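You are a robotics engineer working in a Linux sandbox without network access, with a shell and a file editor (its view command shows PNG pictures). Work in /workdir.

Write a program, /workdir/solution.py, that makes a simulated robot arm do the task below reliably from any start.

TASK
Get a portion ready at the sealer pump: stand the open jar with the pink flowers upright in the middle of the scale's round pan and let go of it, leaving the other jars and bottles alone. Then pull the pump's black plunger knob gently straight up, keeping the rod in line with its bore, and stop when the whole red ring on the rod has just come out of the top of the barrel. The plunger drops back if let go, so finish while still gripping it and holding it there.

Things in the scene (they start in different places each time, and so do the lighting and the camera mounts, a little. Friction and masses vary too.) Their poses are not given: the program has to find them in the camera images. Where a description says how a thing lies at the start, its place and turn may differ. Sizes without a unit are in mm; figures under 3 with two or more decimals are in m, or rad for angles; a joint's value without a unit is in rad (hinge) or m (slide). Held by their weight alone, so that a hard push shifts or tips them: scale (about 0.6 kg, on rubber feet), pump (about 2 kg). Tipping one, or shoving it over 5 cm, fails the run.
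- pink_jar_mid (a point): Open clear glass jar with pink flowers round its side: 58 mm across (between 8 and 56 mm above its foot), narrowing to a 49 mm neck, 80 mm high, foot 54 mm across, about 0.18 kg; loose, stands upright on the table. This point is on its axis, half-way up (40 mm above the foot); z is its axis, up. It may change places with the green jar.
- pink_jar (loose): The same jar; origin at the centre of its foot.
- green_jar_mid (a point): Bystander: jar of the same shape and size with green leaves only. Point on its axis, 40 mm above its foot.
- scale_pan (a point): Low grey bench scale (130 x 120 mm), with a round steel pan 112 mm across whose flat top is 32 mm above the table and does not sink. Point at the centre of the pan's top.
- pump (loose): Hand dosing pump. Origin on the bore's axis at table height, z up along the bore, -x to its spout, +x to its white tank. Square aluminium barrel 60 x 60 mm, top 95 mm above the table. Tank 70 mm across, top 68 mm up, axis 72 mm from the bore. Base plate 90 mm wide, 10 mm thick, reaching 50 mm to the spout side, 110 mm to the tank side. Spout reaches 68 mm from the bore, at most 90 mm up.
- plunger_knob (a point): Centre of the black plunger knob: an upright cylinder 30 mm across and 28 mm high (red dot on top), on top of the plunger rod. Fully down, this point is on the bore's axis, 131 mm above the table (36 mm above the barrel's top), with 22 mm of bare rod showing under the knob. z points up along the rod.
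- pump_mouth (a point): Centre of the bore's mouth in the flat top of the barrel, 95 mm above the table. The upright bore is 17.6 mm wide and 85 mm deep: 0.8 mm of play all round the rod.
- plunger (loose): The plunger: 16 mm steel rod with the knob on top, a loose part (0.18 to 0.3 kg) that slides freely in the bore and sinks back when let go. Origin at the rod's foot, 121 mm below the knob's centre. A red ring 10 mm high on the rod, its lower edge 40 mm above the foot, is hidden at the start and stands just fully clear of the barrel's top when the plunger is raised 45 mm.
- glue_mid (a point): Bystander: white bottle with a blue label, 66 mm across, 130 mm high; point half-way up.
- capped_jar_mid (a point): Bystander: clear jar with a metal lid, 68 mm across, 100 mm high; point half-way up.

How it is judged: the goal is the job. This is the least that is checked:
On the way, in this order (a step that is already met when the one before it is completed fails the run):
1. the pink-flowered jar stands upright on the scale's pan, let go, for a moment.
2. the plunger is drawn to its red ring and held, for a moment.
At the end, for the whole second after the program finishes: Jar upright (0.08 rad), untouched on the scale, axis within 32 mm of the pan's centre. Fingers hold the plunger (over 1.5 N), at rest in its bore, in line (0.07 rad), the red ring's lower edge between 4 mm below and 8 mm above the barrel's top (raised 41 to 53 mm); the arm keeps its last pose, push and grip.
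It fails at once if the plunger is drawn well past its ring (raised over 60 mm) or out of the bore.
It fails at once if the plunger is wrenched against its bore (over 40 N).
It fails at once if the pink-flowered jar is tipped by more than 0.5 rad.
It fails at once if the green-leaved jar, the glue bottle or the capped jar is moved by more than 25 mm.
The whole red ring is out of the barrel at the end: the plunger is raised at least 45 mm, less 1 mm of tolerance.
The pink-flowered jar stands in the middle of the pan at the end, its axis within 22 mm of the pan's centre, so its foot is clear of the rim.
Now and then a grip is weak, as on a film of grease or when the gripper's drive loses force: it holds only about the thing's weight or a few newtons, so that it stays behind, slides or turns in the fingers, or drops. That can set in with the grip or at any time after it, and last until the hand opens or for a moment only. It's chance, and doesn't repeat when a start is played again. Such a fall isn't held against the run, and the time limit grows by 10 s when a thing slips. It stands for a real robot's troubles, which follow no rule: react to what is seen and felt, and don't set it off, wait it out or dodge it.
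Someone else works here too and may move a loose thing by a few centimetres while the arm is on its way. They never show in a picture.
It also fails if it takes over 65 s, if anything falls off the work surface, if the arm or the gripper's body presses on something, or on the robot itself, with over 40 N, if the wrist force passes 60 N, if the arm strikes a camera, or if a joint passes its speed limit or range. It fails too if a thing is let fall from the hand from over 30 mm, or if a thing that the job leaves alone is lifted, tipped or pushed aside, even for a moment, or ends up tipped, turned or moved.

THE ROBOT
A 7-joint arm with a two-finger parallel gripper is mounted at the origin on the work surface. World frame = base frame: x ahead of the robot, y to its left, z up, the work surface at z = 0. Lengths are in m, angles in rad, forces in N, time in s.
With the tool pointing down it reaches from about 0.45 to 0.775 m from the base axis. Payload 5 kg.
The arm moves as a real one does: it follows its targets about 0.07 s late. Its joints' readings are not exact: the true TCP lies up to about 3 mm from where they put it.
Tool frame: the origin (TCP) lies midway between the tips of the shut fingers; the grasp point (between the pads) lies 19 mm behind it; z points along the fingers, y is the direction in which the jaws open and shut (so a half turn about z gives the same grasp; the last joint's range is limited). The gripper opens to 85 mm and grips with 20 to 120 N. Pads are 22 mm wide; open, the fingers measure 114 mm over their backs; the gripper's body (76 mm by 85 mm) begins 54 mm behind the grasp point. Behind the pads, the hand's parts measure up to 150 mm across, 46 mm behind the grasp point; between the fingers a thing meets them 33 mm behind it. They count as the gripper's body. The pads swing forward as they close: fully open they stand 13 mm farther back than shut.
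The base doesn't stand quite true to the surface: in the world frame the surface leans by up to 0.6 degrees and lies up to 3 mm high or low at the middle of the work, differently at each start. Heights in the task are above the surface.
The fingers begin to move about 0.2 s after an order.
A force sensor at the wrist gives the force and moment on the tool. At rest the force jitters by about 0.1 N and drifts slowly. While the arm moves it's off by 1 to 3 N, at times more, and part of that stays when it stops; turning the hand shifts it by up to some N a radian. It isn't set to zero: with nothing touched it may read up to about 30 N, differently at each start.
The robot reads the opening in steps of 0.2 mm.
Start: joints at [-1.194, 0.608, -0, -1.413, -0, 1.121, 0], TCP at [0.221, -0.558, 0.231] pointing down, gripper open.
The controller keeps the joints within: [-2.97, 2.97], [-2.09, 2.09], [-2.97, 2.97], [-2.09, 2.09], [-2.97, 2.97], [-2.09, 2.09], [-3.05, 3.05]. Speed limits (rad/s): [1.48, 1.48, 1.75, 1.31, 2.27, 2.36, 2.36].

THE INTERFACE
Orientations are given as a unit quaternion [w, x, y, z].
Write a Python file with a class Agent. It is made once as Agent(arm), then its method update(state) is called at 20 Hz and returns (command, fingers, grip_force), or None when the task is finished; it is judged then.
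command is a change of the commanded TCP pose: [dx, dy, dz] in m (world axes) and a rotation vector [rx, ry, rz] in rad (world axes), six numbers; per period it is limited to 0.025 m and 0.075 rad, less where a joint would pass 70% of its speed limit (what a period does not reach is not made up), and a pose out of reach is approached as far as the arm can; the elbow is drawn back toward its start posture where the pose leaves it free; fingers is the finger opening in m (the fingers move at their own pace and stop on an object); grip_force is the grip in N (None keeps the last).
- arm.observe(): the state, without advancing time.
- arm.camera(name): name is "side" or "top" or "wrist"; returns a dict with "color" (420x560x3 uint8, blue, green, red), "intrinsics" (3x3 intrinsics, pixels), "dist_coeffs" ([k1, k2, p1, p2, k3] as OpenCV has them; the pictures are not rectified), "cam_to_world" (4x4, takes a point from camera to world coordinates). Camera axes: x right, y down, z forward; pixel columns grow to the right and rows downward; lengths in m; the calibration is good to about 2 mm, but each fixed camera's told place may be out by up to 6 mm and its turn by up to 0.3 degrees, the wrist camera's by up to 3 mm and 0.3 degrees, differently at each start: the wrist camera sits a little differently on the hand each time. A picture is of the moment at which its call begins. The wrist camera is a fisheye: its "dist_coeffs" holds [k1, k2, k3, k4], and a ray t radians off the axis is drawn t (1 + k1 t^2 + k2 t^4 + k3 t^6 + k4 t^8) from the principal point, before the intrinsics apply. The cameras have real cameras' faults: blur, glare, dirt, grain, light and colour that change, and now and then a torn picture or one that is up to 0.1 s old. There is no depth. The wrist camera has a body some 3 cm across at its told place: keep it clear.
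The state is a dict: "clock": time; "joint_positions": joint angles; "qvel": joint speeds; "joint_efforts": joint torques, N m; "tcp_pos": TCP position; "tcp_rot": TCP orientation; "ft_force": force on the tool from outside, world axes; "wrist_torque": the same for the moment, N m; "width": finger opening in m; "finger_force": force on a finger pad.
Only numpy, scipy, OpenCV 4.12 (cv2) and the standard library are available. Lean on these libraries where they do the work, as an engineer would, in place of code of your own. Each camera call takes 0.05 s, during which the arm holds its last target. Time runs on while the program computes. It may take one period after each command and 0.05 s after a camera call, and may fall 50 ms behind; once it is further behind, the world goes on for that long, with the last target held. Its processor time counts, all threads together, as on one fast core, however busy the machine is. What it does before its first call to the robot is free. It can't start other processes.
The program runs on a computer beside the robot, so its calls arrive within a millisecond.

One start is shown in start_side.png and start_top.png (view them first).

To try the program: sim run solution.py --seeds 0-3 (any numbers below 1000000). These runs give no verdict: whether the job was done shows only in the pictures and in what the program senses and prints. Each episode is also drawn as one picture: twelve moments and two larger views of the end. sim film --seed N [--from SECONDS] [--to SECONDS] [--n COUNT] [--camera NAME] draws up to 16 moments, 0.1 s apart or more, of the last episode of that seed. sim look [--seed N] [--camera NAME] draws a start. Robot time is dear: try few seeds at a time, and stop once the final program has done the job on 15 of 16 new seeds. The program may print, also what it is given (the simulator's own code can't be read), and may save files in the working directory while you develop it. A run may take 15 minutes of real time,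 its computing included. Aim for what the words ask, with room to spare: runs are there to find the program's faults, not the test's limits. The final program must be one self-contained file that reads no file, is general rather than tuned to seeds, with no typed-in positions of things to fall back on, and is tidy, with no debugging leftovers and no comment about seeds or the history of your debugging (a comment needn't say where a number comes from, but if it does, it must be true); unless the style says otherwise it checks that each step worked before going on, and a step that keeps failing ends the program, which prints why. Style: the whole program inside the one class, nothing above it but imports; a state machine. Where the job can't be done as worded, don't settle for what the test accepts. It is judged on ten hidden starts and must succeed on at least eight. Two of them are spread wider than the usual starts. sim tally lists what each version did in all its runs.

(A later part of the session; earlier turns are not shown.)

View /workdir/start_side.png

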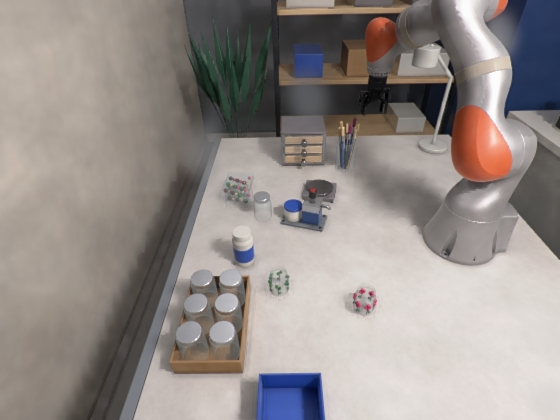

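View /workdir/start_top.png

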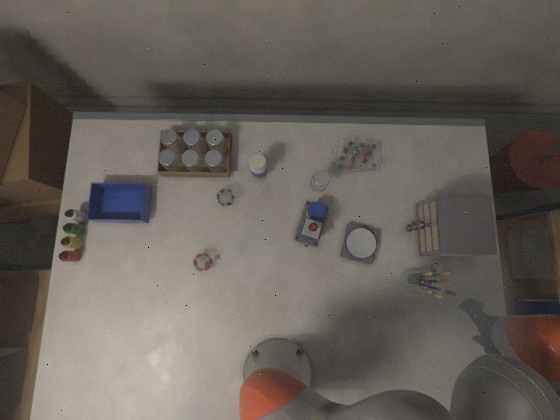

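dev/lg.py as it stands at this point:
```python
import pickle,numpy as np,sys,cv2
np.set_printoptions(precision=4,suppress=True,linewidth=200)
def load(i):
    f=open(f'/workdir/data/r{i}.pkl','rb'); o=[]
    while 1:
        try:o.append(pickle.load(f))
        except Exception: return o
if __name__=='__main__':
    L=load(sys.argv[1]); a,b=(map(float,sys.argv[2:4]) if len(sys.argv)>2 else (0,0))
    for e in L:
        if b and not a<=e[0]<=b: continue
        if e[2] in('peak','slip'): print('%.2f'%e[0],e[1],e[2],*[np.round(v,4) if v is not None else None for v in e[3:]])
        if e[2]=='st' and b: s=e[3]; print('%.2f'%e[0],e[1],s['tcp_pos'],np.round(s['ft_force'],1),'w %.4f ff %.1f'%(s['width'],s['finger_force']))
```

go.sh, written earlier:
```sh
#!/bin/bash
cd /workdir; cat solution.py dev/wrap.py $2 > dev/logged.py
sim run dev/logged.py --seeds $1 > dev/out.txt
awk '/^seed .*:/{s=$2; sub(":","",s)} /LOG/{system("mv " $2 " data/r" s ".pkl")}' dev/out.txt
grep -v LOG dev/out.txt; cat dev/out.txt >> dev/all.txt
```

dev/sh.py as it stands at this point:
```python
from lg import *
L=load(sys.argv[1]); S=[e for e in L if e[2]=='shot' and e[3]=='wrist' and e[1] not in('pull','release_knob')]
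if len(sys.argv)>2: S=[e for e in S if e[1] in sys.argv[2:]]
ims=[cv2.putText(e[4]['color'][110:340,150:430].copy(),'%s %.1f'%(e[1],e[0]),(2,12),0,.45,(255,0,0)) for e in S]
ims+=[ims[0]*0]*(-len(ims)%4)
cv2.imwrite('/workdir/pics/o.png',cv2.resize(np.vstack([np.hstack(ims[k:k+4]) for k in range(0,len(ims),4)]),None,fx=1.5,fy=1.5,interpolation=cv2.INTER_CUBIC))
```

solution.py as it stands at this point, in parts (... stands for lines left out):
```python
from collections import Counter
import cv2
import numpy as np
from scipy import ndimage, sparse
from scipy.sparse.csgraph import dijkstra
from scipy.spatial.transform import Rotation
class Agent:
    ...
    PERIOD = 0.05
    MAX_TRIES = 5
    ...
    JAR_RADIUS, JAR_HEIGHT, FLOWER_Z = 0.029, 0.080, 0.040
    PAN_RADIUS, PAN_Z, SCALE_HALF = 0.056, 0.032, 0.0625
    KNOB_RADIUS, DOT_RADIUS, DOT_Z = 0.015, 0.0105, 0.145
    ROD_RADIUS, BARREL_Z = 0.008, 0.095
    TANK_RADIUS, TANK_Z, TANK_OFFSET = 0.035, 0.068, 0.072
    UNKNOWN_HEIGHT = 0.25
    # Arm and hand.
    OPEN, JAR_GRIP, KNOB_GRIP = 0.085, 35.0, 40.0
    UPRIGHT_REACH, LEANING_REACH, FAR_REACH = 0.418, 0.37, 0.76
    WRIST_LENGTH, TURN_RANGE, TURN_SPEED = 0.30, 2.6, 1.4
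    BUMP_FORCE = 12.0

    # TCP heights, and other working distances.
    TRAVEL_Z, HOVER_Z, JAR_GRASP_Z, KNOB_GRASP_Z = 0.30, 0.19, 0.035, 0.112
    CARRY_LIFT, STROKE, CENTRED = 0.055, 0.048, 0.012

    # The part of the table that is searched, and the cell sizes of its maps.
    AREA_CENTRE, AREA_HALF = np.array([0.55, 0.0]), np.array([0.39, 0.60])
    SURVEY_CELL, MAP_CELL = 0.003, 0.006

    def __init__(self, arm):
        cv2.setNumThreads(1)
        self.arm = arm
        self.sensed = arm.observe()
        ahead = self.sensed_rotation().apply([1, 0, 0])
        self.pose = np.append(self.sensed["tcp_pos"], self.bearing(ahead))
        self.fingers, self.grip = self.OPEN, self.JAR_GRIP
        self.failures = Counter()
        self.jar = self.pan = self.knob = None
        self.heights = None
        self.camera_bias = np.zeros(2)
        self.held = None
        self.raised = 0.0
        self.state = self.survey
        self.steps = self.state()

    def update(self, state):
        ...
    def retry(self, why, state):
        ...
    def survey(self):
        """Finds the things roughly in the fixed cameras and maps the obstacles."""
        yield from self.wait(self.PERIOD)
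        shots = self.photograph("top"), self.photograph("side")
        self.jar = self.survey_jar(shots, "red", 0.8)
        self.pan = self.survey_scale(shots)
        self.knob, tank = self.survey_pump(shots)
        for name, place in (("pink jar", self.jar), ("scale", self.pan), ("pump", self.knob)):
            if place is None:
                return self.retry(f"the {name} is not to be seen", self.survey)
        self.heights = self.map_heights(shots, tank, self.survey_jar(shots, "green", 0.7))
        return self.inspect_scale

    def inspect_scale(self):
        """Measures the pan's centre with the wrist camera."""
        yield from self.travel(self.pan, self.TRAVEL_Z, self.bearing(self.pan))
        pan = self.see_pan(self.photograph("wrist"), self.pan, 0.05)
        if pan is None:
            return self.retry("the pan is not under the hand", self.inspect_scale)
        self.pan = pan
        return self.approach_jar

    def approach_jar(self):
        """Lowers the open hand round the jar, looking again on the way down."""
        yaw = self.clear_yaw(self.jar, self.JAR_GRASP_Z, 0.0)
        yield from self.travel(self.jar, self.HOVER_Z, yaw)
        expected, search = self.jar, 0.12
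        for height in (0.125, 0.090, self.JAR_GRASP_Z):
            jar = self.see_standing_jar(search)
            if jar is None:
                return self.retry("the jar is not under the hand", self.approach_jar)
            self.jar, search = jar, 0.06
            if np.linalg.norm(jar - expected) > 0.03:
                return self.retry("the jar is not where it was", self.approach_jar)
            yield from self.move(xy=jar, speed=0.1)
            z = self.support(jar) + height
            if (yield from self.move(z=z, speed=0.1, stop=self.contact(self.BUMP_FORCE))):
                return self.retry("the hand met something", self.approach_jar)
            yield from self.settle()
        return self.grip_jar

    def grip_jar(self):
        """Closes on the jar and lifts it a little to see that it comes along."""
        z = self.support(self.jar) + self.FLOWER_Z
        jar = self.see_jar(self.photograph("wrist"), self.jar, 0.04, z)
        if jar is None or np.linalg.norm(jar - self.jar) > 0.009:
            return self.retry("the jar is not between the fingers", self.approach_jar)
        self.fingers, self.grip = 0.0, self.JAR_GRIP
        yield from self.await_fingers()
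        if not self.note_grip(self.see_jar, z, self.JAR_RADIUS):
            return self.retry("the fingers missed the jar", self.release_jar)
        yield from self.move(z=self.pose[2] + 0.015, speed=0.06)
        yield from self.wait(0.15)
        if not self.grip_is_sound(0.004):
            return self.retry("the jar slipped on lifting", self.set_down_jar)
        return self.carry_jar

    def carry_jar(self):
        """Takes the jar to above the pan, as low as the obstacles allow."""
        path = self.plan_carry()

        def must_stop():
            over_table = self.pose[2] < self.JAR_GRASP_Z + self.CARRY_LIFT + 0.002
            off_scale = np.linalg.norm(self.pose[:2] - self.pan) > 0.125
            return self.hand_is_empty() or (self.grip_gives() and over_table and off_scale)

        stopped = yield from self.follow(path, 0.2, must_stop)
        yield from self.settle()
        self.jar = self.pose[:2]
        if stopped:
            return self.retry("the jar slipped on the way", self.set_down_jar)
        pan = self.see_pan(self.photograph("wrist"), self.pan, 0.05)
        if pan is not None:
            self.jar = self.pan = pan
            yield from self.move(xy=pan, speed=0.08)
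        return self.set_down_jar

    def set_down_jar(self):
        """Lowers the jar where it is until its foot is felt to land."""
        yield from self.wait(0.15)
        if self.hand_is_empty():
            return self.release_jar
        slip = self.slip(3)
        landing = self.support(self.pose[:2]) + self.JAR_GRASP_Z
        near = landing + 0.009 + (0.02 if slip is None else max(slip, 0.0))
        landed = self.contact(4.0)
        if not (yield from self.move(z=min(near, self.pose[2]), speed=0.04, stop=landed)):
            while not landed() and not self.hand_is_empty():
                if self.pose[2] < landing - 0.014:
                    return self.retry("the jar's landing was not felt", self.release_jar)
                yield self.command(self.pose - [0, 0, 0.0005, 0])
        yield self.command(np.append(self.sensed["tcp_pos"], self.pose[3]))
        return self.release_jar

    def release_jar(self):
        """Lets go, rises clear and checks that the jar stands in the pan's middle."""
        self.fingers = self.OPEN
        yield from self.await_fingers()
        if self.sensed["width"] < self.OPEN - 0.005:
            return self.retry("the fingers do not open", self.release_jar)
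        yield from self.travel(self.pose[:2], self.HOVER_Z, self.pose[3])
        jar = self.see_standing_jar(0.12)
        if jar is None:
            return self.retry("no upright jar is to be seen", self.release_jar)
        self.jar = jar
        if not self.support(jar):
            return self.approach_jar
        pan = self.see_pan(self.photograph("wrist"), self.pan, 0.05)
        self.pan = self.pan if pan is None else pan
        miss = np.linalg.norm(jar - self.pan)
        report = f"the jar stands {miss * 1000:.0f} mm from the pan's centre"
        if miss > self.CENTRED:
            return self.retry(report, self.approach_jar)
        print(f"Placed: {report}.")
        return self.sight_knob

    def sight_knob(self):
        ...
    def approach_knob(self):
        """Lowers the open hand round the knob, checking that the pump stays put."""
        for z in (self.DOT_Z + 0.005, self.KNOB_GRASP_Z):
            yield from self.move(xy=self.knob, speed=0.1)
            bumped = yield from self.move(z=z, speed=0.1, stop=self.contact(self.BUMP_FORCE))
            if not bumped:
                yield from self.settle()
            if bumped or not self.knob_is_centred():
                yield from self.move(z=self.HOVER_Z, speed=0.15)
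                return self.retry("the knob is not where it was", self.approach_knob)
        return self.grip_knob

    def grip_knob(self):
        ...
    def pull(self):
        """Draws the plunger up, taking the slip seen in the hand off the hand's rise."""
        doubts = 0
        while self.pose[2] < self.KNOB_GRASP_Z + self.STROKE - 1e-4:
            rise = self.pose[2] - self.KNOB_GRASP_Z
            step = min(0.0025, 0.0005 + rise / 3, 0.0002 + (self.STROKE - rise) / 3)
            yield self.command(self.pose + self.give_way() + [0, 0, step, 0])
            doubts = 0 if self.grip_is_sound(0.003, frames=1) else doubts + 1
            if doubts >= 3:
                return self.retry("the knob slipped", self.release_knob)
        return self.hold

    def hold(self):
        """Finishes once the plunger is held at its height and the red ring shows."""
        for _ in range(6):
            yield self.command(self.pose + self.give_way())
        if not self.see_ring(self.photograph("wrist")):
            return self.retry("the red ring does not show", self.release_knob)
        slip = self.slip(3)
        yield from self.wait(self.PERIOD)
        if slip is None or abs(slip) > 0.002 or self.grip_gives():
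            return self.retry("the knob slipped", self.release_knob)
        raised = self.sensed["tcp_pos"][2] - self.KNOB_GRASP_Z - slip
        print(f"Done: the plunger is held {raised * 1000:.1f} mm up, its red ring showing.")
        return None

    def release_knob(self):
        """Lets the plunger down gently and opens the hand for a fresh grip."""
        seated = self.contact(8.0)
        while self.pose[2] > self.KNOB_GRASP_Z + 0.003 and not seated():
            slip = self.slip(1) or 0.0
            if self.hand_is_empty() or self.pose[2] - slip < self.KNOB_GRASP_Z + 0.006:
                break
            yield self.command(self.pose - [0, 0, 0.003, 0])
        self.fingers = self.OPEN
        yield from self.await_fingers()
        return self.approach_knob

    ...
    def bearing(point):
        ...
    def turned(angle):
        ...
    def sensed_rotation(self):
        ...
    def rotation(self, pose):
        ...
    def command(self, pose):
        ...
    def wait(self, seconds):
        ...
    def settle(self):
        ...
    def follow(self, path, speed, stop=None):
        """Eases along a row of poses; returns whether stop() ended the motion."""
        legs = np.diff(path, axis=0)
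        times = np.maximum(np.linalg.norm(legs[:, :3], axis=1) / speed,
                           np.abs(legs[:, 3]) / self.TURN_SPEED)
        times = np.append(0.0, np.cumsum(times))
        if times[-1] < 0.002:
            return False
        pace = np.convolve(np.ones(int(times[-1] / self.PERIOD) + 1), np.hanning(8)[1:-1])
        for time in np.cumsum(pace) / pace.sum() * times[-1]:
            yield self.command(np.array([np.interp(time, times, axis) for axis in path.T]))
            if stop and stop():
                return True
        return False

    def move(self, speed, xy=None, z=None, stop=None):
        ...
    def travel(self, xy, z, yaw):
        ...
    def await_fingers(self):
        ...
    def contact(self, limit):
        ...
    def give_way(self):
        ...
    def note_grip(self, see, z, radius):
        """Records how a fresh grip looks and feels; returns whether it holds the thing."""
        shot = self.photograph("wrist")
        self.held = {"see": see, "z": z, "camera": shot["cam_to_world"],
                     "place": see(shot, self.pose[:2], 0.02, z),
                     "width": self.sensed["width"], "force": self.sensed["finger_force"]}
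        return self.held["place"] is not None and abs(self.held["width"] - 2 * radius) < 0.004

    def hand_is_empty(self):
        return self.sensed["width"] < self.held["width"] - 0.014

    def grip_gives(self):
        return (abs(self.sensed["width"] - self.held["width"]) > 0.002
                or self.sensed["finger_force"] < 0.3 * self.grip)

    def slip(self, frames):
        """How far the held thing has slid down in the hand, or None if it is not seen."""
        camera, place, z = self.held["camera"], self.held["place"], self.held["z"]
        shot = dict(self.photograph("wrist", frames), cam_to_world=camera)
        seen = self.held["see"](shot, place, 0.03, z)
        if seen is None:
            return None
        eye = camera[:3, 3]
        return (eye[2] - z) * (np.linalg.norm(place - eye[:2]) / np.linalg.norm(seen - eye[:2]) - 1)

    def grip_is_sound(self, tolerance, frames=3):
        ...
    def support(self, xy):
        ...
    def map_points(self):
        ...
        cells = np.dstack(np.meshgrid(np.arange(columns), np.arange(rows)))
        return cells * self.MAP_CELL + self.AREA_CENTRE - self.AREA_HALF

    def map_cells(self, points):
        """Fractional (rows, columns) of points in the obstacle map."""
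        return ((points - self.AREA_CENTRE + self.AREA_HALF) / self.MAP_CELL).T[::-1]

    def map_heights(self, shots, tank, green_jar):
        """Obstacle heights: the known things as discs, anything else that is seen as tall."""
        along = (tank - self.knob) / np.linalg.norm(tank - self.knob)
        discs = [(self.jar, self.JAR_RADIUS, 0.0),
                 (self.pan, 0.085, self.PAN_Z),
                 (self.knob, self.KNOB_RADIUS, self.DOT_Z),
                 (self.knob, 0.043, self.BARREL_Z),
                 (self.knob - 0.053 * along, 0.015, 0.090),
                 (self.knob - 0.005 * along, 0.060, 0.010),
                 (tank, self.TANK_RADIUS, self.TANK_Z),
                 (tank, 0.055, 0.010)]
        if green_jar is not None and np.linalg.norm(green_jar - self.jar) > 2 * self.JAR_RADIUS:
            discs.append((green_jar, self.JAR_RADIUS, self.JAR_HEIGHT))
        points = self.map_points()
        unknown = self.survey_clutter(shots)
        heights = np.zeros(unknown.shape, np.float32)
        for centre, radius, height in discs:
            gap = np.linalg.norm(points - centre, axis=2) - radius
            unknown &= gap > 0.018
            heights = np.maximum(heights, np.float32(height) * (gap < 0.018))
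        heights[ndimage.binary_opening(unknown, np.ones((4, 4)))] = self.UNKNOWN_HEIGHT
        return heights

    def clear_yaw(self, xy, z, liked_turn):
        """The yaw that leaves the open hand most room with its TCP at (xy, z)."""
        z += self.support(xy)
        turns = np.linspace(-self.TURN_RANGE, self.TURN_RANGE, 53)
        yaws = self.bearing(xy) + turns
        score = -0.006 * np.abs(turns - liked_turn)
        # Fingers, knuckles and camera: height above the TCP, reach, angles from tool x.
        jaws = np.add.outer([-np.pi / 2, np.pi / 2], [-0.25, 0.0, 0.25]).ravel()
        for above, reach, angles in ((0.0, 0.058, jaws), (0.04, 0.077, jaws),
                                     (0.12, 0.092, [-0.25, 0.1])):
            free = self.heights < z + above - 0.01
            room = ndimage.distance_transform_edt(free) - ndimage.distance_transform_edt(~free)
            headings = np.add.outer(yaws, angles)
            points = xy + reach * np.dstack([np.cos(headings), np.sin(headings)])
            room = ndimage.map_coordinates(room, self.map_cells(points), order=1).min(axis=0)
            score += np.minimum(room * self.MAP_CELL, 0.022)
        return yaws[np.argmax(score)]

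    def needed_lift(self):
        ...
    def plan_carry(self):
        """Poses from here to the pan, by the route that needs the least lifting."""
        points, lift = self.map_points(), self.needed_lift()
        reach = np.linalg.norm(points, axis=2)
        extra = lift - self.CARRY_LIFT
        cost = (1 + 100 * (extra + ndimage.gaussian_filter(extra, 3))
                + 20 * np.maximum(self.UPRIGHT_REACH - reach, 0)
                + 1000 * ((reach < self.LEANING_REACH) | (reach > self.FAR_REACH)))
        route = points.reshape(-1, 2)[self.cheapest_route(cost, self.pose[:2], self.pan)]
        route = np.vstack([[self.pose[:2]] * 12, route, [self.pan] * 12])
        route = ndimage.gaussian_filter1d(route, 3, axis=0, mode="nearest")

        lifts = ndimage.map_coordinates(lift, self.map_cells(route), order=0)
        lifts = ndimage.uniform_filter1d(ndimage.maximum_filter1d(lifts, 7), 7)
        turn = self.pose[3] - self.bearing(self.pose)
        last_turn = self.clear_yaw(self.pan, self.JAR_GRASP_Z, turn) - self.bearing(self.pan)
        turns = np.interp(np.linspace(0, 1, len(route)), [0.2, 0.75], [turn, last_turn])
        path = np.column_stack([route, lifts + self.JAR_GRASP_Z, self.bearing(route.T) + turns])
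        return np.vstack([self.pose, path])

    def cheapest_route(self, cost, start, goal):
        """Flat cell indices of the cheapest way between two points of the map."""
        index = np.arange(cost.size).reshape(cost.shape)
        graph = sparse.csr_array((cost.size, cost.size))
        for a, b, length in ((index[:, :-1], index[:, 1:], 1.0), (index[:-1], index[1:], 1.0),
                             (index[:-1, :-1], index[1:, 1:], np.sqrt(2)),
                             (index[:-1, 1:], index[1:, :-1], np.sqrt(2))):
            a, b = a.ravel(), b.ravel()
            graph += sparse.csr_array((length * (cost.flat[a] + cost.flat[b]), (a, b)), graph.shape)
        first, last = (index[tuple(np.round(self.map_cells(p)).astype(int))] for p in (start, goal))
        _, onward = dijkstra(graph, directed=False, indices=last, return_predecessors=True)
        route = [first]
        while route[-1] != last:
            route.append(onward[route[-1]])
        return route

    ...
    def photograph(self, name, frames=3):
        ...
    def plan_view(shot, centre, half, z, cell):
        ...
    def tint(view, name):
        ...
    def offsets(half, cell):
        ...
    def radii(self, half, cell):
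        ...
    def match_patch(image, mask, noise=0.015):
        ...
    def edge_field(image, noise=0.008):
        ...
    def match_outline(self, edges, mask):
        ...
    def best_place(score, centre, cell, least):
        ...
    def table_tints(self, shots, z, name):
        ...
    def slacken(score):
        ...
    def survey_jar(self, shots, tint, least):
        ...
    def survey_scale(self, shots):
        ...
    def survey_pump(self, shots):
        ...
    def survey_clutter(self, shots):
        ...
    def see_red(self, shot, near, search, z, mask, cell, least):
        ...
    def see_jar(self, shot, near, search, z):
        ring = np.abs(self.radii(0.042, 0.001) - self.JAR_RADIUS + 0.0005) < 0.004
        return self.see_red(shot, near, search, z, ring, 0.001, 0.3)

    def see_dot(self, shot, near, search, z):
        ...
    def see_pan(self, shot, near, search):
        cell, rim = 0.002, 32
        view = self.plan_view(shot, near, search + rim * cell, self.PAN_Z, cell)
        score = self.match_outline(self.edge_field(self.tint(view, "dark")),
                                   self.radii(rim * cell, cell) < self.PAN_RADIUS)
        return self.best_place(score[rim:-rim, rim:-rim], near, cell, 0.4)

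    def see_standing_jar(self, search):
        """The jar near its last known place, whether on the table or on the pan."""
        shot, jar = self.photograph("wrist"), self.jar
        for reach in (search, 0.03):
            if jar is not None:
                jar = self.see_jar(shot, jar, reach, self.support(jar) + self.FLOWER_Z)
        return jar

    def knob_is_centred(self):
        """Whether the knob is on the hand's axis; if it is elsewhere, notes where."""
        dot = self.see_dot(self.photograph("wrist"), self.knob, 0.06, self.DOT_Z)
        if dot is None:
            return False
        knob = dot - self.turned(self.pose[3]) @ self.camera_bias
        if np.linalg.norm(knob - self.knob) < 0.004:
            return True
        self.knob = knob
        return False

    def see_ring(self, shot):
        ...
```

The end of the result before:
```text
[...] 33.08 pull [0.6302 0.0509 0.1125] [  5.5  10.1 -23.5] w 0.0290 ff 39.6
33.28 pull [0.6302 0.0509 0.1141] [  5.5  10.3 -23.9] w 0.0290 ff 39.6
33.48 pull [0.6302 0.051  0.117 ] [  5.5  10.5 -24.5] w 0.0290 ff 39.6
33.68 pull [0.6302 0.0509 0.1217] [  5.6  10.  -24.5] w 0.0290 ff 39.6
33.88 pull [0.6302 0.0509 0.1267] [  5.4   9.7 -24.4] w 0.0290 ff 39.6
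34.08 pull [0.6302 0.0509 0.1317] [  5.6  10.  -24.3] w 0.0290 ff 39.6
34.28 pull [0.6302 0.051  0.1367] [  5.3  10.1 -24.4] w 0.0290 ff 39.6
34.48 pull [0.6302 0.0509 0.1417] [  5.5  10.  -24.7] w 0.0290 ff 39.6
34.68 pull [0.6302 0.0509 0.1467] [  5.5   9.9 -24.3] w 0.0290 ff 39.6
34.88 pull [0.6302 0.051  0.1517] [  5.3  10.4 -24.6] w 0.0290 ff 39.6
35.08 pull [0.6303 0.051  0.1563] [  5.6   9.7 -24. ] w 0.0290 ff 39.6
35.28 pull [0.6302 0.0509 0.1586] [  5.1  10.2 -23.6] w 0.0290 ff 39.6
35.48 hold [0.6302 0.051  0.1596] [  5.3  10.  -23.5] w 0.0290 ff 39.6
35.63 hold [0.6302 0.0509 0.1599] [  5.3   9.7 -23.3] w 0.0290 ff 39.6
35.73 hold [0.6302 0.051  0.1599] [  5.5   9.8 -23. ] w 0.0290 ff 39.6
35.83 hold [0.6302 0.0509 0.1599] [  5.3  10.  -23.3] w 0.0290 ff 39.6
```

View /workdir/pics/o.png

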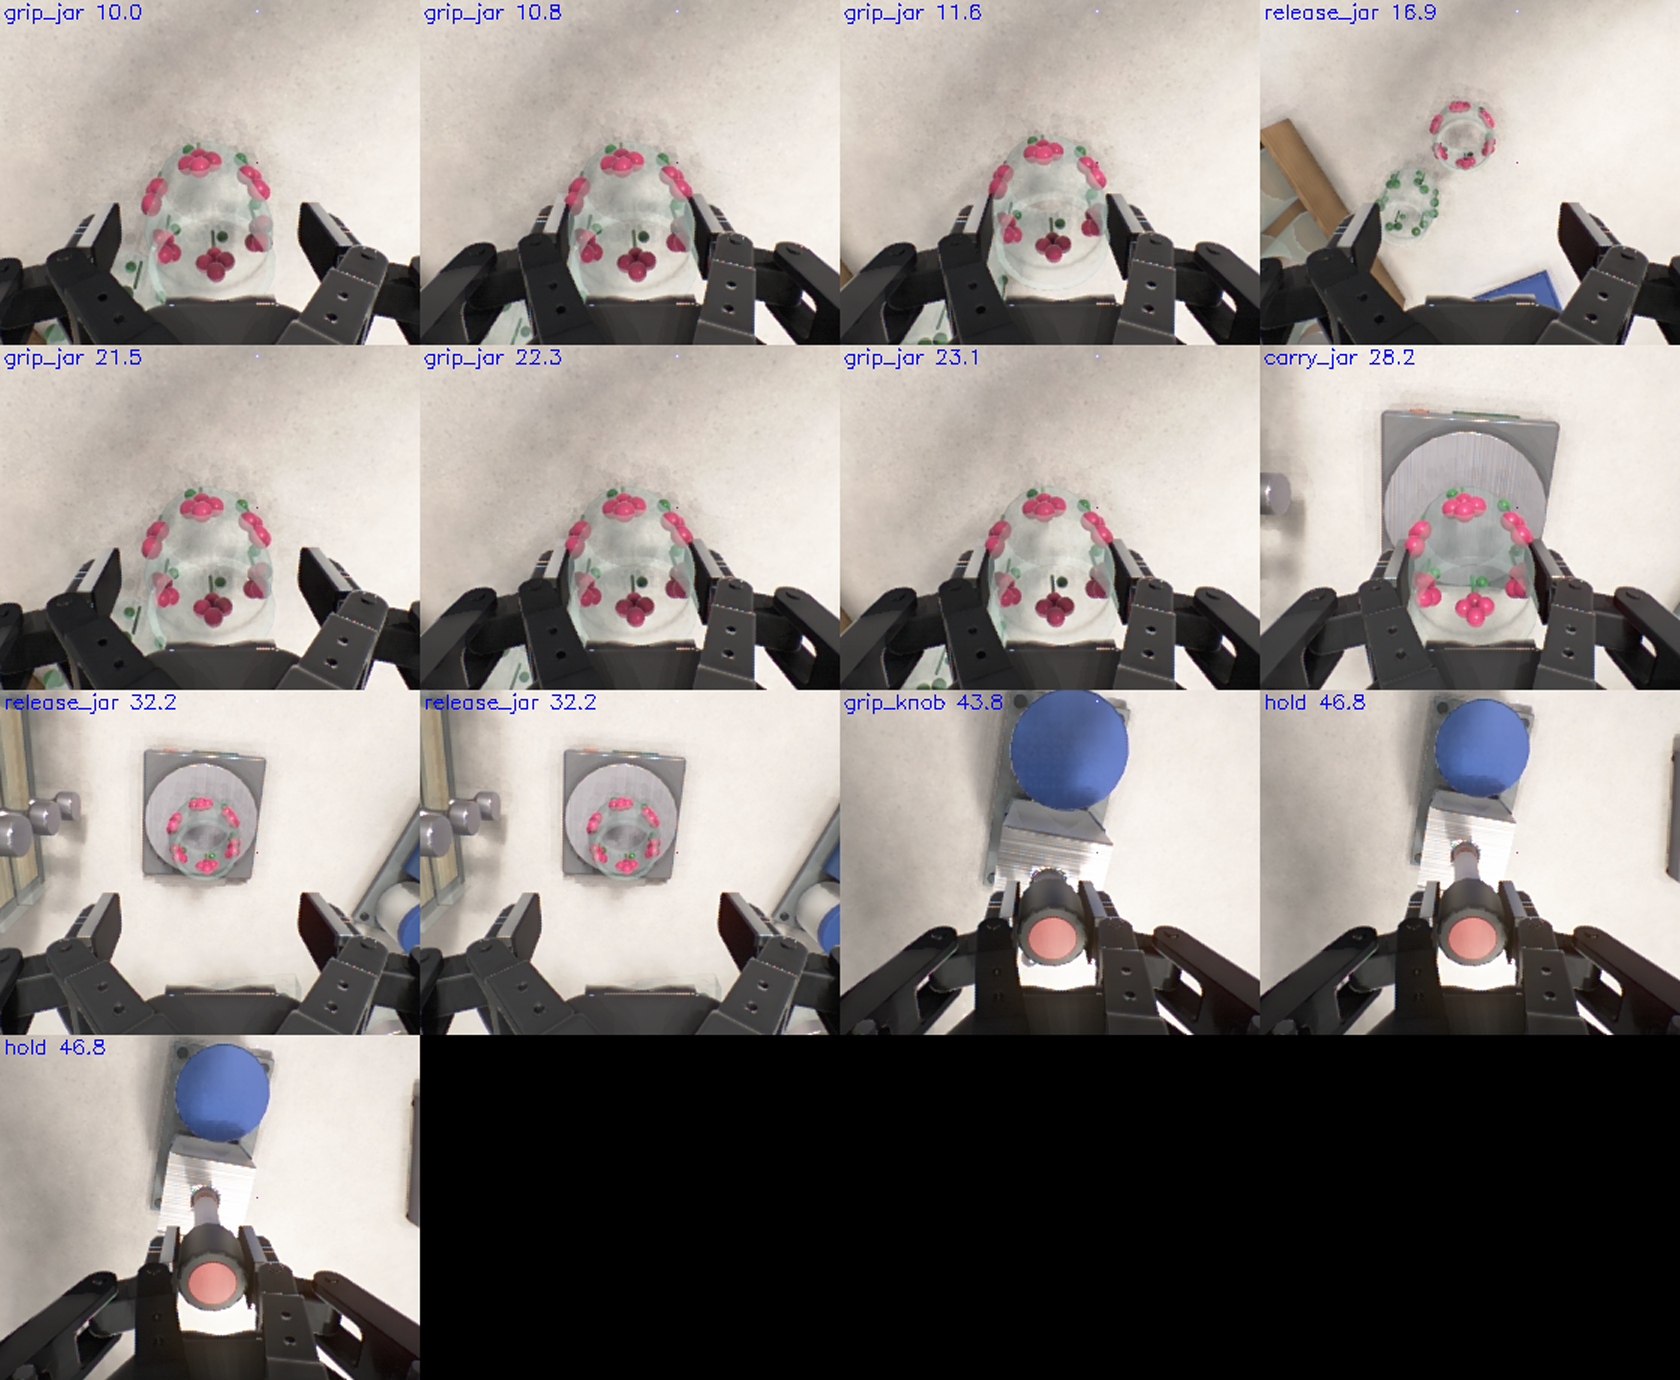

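```bash
cd /workdir; cat > dev/ed.py <<'EOF'
def edit(*pairs):
    s=open('/workdir/solution.py').read()
    for a,b in pairs:
        if isinstance(a,tuple):
            i=s.index(a[0]); j=s.index(a[1],i); s=s[:i]+b+s[j:]
        else:
            assert s.count(a)==1,(s.count(a),a); s=s.replace(a,b)
    open('/workdir/solution.py','w').write(s)
EOF
cat > dev/e1.py <<'EOF'
from ed import edit
edit((('    def approach_jar(','    def grip_jar('),'''    def approach_jar(self):
        """Lowers the open hand round the jar, looking again on the way down."""
        yaw = self.clear_yaw(self.jar, self.JAR_GRASP_Z, self.pose[3] - self.bearing(self.pose))
        yield from self.travel(self.jar, self.HOVER_Z, yaw)
        for search, allowed, height in ((0.12, 0.02, 0.125), (0.06, 0.01, self.JAR_HEIGHT),
                                        (0.06, 0.006, self.JAR_GRASP_Z)):
            jar = self.see_standing_jar(self.photograph("wrist"), search)
            if jar is None:
                return self.retry("the jar is not under the hand", self.approach_jar)
            shift, self.jar = np.linalg.norm(jar - self.jar), jar
            if shift > allowed:
                return self.retry("the jar is not where it was", self.approach_jar)
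            yield from self.move(xy=jar, speed=0.1)
            z = self.support(jar) + height
            if (yield from self.move(z=z, speed=0.1, stop=self.contact(self.BUMP_FORCE))):
                return self.retry("the hand met something", self.approach_jar)
            yield from self.settle()
        return self.grip_jar

'''),
(('    def set_down_jar(','    def release_jar('),'''    def set_down_jar(self):
        """Lowers the jar where it is until it is felt to land, or seen to ride up in the hand."""
        yield from self.wait(0.15)
        if self.hand_is_empty():
            return self.release_jar
        slip = self.slip()
        least, most = (0.0, 0.03) if slip is None else (max(slip, 0.0),) * 2
        landing = self.support(self.pose[:2]) + self.JAR_GRASP_Z
        landed = self.contact(4.0)
        yield from self.move(z=min(landing + most + 0.01, self.pose[2]), speed=0.04, stop=landed)
        while not landed() and not self.hand_is_empty():
            if self.pose[2] < landing + least - 0.014:
                if (self.slip() or 0.0) > most - 0.002:
                    return self.retry("the jar's landing was not sensed", self.release_jar)
                break
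            yield self.command(self.pose - [0, 0, 0.0005, 0])
        yield self.command(np.append(self.sensed["tcp_pos"], self.pose[3]))
        return self.release_jar

'''),
('''        jar = self.see_standing_jar(0.12)
''','''        shot = self.photograph("wrist")
        jar = self.see_standing_jar(shot, 0.12)
'''),
('''        pan = self.see_pan(self.photograph("wrist"), self.pan, 0.05)
        self.pan = self.pan if''','''        pan = self.see_pan(shot, self.pan, 0.05)
        self.pan = self.pan if'''),
('def see_standing_jar(self, search)','def see_standing_jar(self, shot, search)'),
('shot, jar = self.photograph("wrist"), self.jar','jar = self.jar'),
('Draws the plunger up, taking the slip seen in the hand off the hand\'s rise.','Draws the plunger up by the stroke, watching for the knob to slip or the rod to bind.'),
('''            doubts = 0 if self''','''            if np.linalg.norm(self.sensed["ft_force"] - self.free_force) > self.BUMP_FORCE:
                return self.retry("the rod binds in its bore", self.release_knob)
            doubts = 0 if self'''),
('for z in (self.DOT_Z + 0.005, self','for z in (self.DOT_Z, self'),
('< 0.3 * self.grip','< 0.6 * self.grip'),
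('def slip(self, frames)','def slip(self, frames=3)'),
('slip = self.slip(3)','slip = self.slip()'),
('self.slip(1)','self.slip(frames=1)'),
('self.raised = 0.0','self.free_force = None'),
('0.19, 0.035, 0.112','0.19, 0.032, 0.112'),
)
EOF
python3 dev/e1.py; dev/go.sh 7,8,9,11
```

```text
seed 7: ran (34.21 s, 0.16 s of it while the program computed)
  peaks (forces smoothed over 0.04 s; joint_speed as a share of its limit): {'wrist_N': 21.74, 'joint_speed': 0.53}
  printed:
    Placed: the jar stands 2 mm from the pan's centre.
    Done: the plunger is held 47.9 mm up, its red ring showing.
    survey@0.0 inspect_scale@0.1 approach_jar@3.3 grip_jar@10.3 carry_jar@11.9 set_down_jar@16.5 release_jar@18.7 sight_knob@20.5 approach_knob@24.7 grip_knob@27.2 pull@29.5 hold@32.2 None@32.9
seed 8: ran (38.58 s, 0.18 s of it while the program computed)
  peaks (forces smoothed over 0.04 s; joint_speed as a share of its limit): {'wrist_N': 15.37, 'joint_speed': 0.54}; upsets: ['pink_jar was moved 16 mm at 6.8 s']
  printed:
    approach_jar: the jar is not where it was; trying again.
    Placed: the jar stands 1 mm from the pan's centre.
    Done: the plunger is held 47.9 mm up, its red ring showing.
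    survey@0.0 inspect_scale@0.1 approach_jar@3.0 grip_jar@13.3 carry_jar@14.9 set_down_jar@20.2 release_jar@22.1 sight_knob@23.9 approach_knob@29.1 grip_knob@31.5 pull@33.9 hold@36.6 None@37.3
seed 9: ran (36.77 s, 0.17 s of it while the program computed)
  peaks (forces smoothed over 0.04 s; joint_speed as a share of its limit): {'wrist_N': 15.84, 'joint_speed': 0.54}; upsets: ['pink_jar was moved 22 mm at 5.9 s']
  printed:
    approach_jar: the jar is not where it was; trying again.
    Placed: the jar stands 2 mm from the pan's centre.
    Done: the plunger is held 47.9 mm up, its red ring showing.
    survey@0.0 inspect_scale@0.1 approach_jar@2.5 grip_jar@12.9 carry_jar@14.5 set_down_jar@19.0 release_jar@20.7 sight_knob@22.4 approach_knob@27.2 grip_knob@29.7 pull@32.1 hold@34.8 None@35.5
seed 11: ran (32.31 s, 0.16 s of it while the program computed)
  peaks (forces smoothed over 0.04 s; joint_speed as a share of its limit): {'wrist_N': 16.74, 'joint_speed': 0.53}
  printed:
    Placed: the jar stands 2 mm from the pan's centre.
    Done: the plunger is held 47.9 mm up, its red ring showing.
    survey@0.0 inspect_scale@0.1 approach_jar@3.3 grip_jar@9.7 carry_jar@11.3 set_down_jar@14.4 release_jar@16.3 sight_knob@18.0 approach_knob@22.8 grip_knob@25.3 pull@27.6 hold@30.3 None@31.0
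seed 7 drawn, picture: /workdir/pics/film_22_7.png
seed 8 drawn, picture: /workdir/pics/film_22_8.png
seed 9 drawn, picture: /workdir/pics/film_22_9.png
seed 11 drawn, picture: /workdir/pics/film_22_11.png
4 run
```

```bash
cd /workdir; cat > dev/rep.py <<'EOF'
from lg import *
sys.path.insert(0,'/workdir')
from solution import Agent
import collections
A=Agent.__new__(Agent)
cols=[]
for i in sys.argv[1:]:
    L=load(i); pk=collections.defaultdict(list)
    for e in L:
        if e[2]=='peak': pk[e[4]].append(e[3])
    st=[e for e in L if e[2]=='st']
    sp=max(st,key=lambda e:np.max(abs(e[3]['qvel'])/[1.48,1.48,1.75,1.31,2.27,2.36,2.36]))
    kn=[e[3]['ft_force'] for e in st if e[1] in('grip_knob','pull','hold')] or [np.zeros(3)]
    err=max(np.linalg.norm(a[4][:3]-b[3]['tcp_pos']) for a,b in zip(st,st[2:]) if a[1]=='carry_jar')
    print(i,'min peaks',{k:round(min(v),2) for k,v in pk.items()},'fastest',sp[1],'side force %.1f'%max(np.linalg.norm((f-kn[0])[:2]) for f in kn),'q4 %.2f q7 %.2f'%(min(e[3]['joint_positions'][3] for e in st),max(abs(e[3]['joint_positions'][6]) for e in st)),'track %.4f'%err)
    p,h=[e for e in L if e[2]=='path'][0][3:]
    m=cv2.resize(cv2.cvtColor(np.uint8(h*1000),cv2.COLOR_GRAY2BGR),None,fx=2,fy=2,interpolation=0)
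    px=lambda q:tuple(int(v) for v in A.map_cells(q)[::-1]*2+1)
    for q in p: cv2.circle(m,px(q[:2]),1,(0,255,0) if q[2]<.09 else (0,0,255),-1)
    for q in (p[0],p[-1],st[-1][4]):
        d=A.turned(q[3]); cv2.line(m,px(q[:2]+d@[0,.075]),px(q[:2]-d@[0,.075]),(255,200,0),2); cv2.circle(m,px(q[:2]+d@[.076,0]),5,(0,255,255),1)
    cv2.putText(m,'%s max z %.3f'%(i,p[:,2].max()),(2,395),0,.5,(0,255,255))
    tp=[e for e in L if e[2]=='shot' and e[3]=='top'][0][4]
    v=cv2.resize(A.plan_view(dict(tp,lens=cv2),A.AREA_CENTRE,A.AREA_HALF,.05,.003),m.shape[1::-1])
    m=cv2.addWeighted(m,.6,v,.5,0)
    w=[e for e in L if e[2]=='shot' and e[3]=='wrist']
    r=[e for e in w if e[1]=='release_jar'][-1]
    cols.append(np.vstack([m,cv2.resize(r[4]['color'][135:255,225:345],(262,262)),cv2.resize(w[-1][4]['color'][195:305,232:342],(262,262),interpolation=cv2.INTER_CUBIC)]))
cv2.imwrite('/workdir/pics/o.png',np.hstack(cols))
EOF
python3 dev/rep.py 0 4 7 8 9 11
```

View /workdir/pics/o.png

```text
0 min peaks {0.8: 1.3, 1.2: 2.07, 2.4: 3.74, 0.7: 1.05, 0.4: 0.59, 0.3: 0.52, 0.5: 0.88} fastest sight_knob side force 0.8 q4 -2.07 q7 2.72 track 0.0021
4 min peaks {0.8: 1.31, 1.2: 2.07, 2.4: 3.79, 0.7: 0.66, 0.4: 0.57, 0.3: 0.48, 0.5: 0.93} fastest sight_knob side force 0.9 q4 -2.07 q7 2.50 track 0.0028
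7 min peaks {0.8: 1.29, 1.2: 1.95, 2.4: 3.81, 0.7: 1.08, 0.4: 0.57, 0.3: 0.59, 0.5: 0.97} fastest sight_knob side force 0.9 q4 -2.07 q7 0.99 track 0.0020
8 min peaks {0.8: 1.22, 1.2: 1.94, 2.4: 3.89, 0.7: 0.93, 0.4: 0.54, 0.3: 0.59, 0.5: 0.96} fastest sight_knob side force 0.9 q4 -2.05 q7 1.65 track 0.0021
9 min peaks {0.8: 1.31, 1.2: 1.96, 2.4: 3.8, 0.7: 0.95, 0.4: 0.55, 0.3: 0.55, 0.5: 0.92} fastest sight_knob side force 1.1 q4 -2.07 q7 0.91 track 0.0023
11 min peaks {0.8: 1.25, 1.2: 2.01, 2.4: 3.85, 0.7: 1.1, 0.4: 0.59, 0.3: 0.53, 0.5: 0.92} fastest sight_knob side force 0.9 q4 -2.00 q7 1.64 track 0.0019
```

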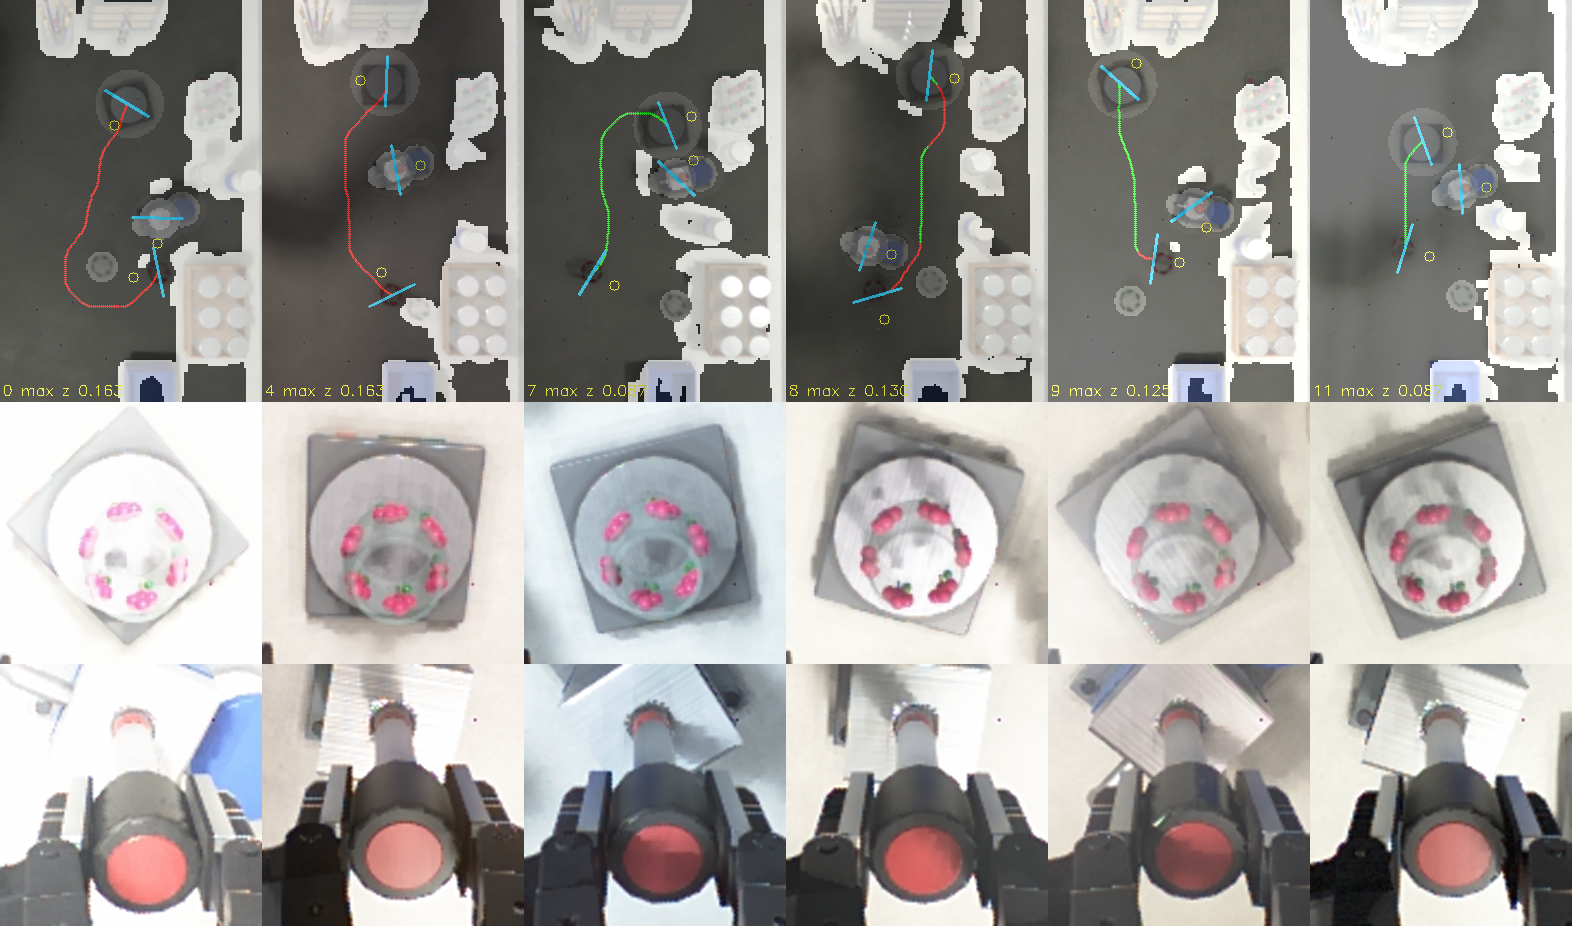

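```bash
cd /workdir; cat > dev/e2.py <<'EOF'
from ed import edit
edit(
('''        self.fingers, self.grip = self.OPEN, self.JAR_GRIP
''','''        self.home = self.pose
        self.fingers, self.grip = self.OPEN, self.JAR_GRIP
'''),
('''        """Finds the things roughly in the fixed cameras and maps the obstacles."""
''','''        """With the arm out of the fixed cameras' way, finds the things and maps the obstacles."""
        if self.pose is not self.home:
            yield from self.travel(self.home[:2], self.TRAVEL_Z, self.home[3])
'''),
('"the pan is not under the hand", self.inspect_scale','"the pan is not under the hand", self.survey'),
('"the jar is not under the hand", self.approach_jar','"the jar is not under the hand", self.survey'),
('"no upright jar is to be seen", self.release_jar','"no upright jar is to be seen", self.survey'),
(('        path = self.plan_carry()','        if stopped:'),'''        path = self.plan_carry()
        room = self.room(0.005)

        def must_stop():
            here = self.pose[:2]
            can_land = (np.linalg.norm(here - path[0, :2]) < 0.01
                        or room[self.map_cell(here)] > 0.045)
            return self.hand_is_empty() or (self.grip_gives() and can_land)

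        stopped = yield from self.follow(path, 0.2, must_stop)
        yield from self.settle()
        self.jar = self.pose[:2]
'''),
('landing + most + 0.01,','landing + most + 0.012,'),
(('        if not self.see_ring(','        raised = '),'''        ring_shows = self.see_ring(self.photograph("wrist"))
        slip = self.slip()
        yield from self.wait(self.PERIOD)
        if slip is None or abs(slip) > 0.002 or self.grip_gives():
            return self.retry("the knob slipped", self.release_knob)
        if not ring_shows:
            return self.retry("the plunger is up but its red ring cannot be made out", self.hold)
'''),
('''        times = np.maximum(np.linalg.norm(legs[:, :3], axis=1) / speed,
                           np.abs(legs[:, 3]) / self.TURN_SPEED)
''','''        turns = np.maximum(np.abs(legs[:, 3]), np.abs(legs[:, 3] - np.diff(self.bearing(path.T))))
        times = np.maximum(np.linalg.norm(legs[:, :3], axis=1) / speed, turns / self.TURN_SPEED)
'''),
('''    def map_heights(''','''    def map_cell(self, point):
        return tuple(np.round(self.map_cells(point)).astype(int))

    def room(self, z):
        """Each cell's distance from what reaches up to z; negative inside it."""
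        free = self.heights < z
        distance = ndimage.distance_transform_edt
        return (distance(free) - distance(~free)) * self.MAP_CELL

    def map_heights('''),
(('            free = self.heights < z + above','        return yaws['),'''            headings = np.add.outer(yaws, angles)
            cells = self.map_cells(xy + reach * np.dstack([np.cos(headings), np.sin(headings)]))
            room = ndimage.map_coordinates(self.room(z + above - 0.01), cells, order=1)
            score -= np.exp(-room.min(axis=0) / 0.025)
'''),
('score = -0.006 * np.abs','score = -0.1 * np.abs'),
('(index[tuple(np.round(self.map_cells(p)).astype(int))] for p in (start, goal))','index[self.map_cell(start)], index[self.map_cell(goal)]'),
('gaussian_filter(extra, 3)','gaussian_filter(extra, 4)'),
('ring, 0.001, 0.3)','ring, 0.001, 0.35)'),
('self.knob) < 0.004','self.knob) < 0.005'),
)
EOF
python3 dev/e2.py
cat > dev/inj.py <<'EOF'


_B2 = Agent
class Agent(_B2):
    n1 = n2 = 0
    def update(s, st):
        out = super().update(st)
        if out is None: return out
        c, f, g = out; n = s.state.__name__
        if n == 'carry_jar' and s.n1 == 0 and s.pose[1] < 0.1: s.n1 = 1
        if s.n1 == 1:
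            g = 20
            if f > .08: s.n1 = 2
        if n == 'pull' and s.pose[2] > .125 and s.n2 < 2: s.n2 += 1; f = .032
        return c, f, g
EOF
dev/go.sh 2,3 dev/inj.py; python3 dev/rep.py 2 3; python3 dev/lg.py 2 | grep slip | head -24
```

View /workdir/pics/o.png

```text
seed 2: ran (57.38 s, 0.23 s of it while the program computed)
  peaks (forces smoothed over 0.04 s; joint_speed as a share of its limit): {'wrist_N': 12.26, 'joint_speed': 0.63}; upsets: ['pink_jar was moved 19 mm at 5.9 s']
  printed:
    Placed: the jar stands 5 mm from the pan's centre.
    pull: the knob slipped; trying again.
    pull: the knob slipped; trying again.
    pull: the knob slipped; trying again.
    hold: the plunger is up but its red ring cannot be made out; trying again.
    hold: the plunger is up but its red ring cannot be made out; trying again.
    hold: the plunger is up but its red ring cannot be made out; trying again.
    hold: the plunger is up but its red ring cannot be made out; trying again.
    Giving up: hold failed 5 times: the plunger is up but its red ring cannot be made out.
    survey@0.0 inspect_scale@0.1 approach_jar@2.9 grip_jar@10.9 carry_jar@12.5 set_down_jar@18.6 release_jar@21.3 sight_knob@23.0 approach_knob@28.1 grip_knob@30.6 pull@32.9 release_knob@34.3 approach_knob@35.2 grip_knob@36.8 pull@39.2 release_knob@39.6 approach_knob@40.4 grip_knob@42.3 pull@44.6 release_knob@45.0 approach_knob@45.9 grip_knob@47.7 pull@50.1 hold@52.8 None@56.1
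seed 3: ran (42.83 s, 0.23 s of it while the program computed)
  peaks (forces smoothed over 0.04 s; joint_speed as a share of its limit): {'wrist_N': 10.27, 'joint_speed': 0.54}; upsets: ['pink_jar was moved 25 mm at 5.0 s']
  printed:
    approach_jar: the jar is not where it was; trying again.
    Placed: the jar stands 6 mm from the pan's centre.
    pull: the knob slipped; trying again.
    Done: the plunger is held 47.9 mm up, its red ring showing.
    survey@0.0 inspect_scale@0.1 approach_jar@3.1 grip_jar@11.3 carry_jar@12.9 set_down_jar@18.7 release_jar@20.8 sight_knob@22.5 approach_knob@27.1 grip_knob@29.5 pull@31.9 release_knob@33.3 approach_knob@34.2 grip_knob@35.8 pull@38.1 hold@40.8 None@41.5
seed 2 drawn, picture: /workdir/pics/film_24_2.png
seed 3 drawn, picture: /workdir/pics/film_24_3.png
2 run
2 min peaks {0.8: 1.26, 1.2: 1.97, 2.4: 3.82, 0.7: 1.03, 0.4: 0.54, 0.35: 0.52, 0.5: 0.76} fastest carry_jar side force 1.4 q4 -2.04 q7 2.61 track 0.0024
3 min peaks {0.8: 1.31, 1.2: 1.94, 2.4: 3.82, 0.7: 0.89, 0.4: 0.56, 0.35: 0.57, 0.5: 0.82} fastest sight_knob side force 0.7 q4 -2.07 q7 1.69 track 0.0021
12.48 grip_jar slip -0.0001
18.73 set_down_jar slip 0.002
33.13 pull slip 0.0
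33.23 pull slip 0.0
33.33 pull slip 0.0
33.43 pull slip 0.0
33.53 pull slip 0.0
33.63 pull slip 0.0
33.73 pull slip 0.0
33.83 pull slip 0.0
33.93 pull slip 0.0
34.03 pull slip 0.0001
34.13 pull slip 0.0068
34.23 pull slip 0.0178
34.33 pull slip 0.0203
34.33 release_knob slip 0.0197
39.38 pull slip 0.0
39.48 pull slip 0.0005
39.58 pull slip 0.0012
44.83 pull slip 0.0001
44.93 pull slip 0.0005
45.03 pull slip 0.0011
50.28 pull slip 0.0
50.38 pull slip 0.0
```

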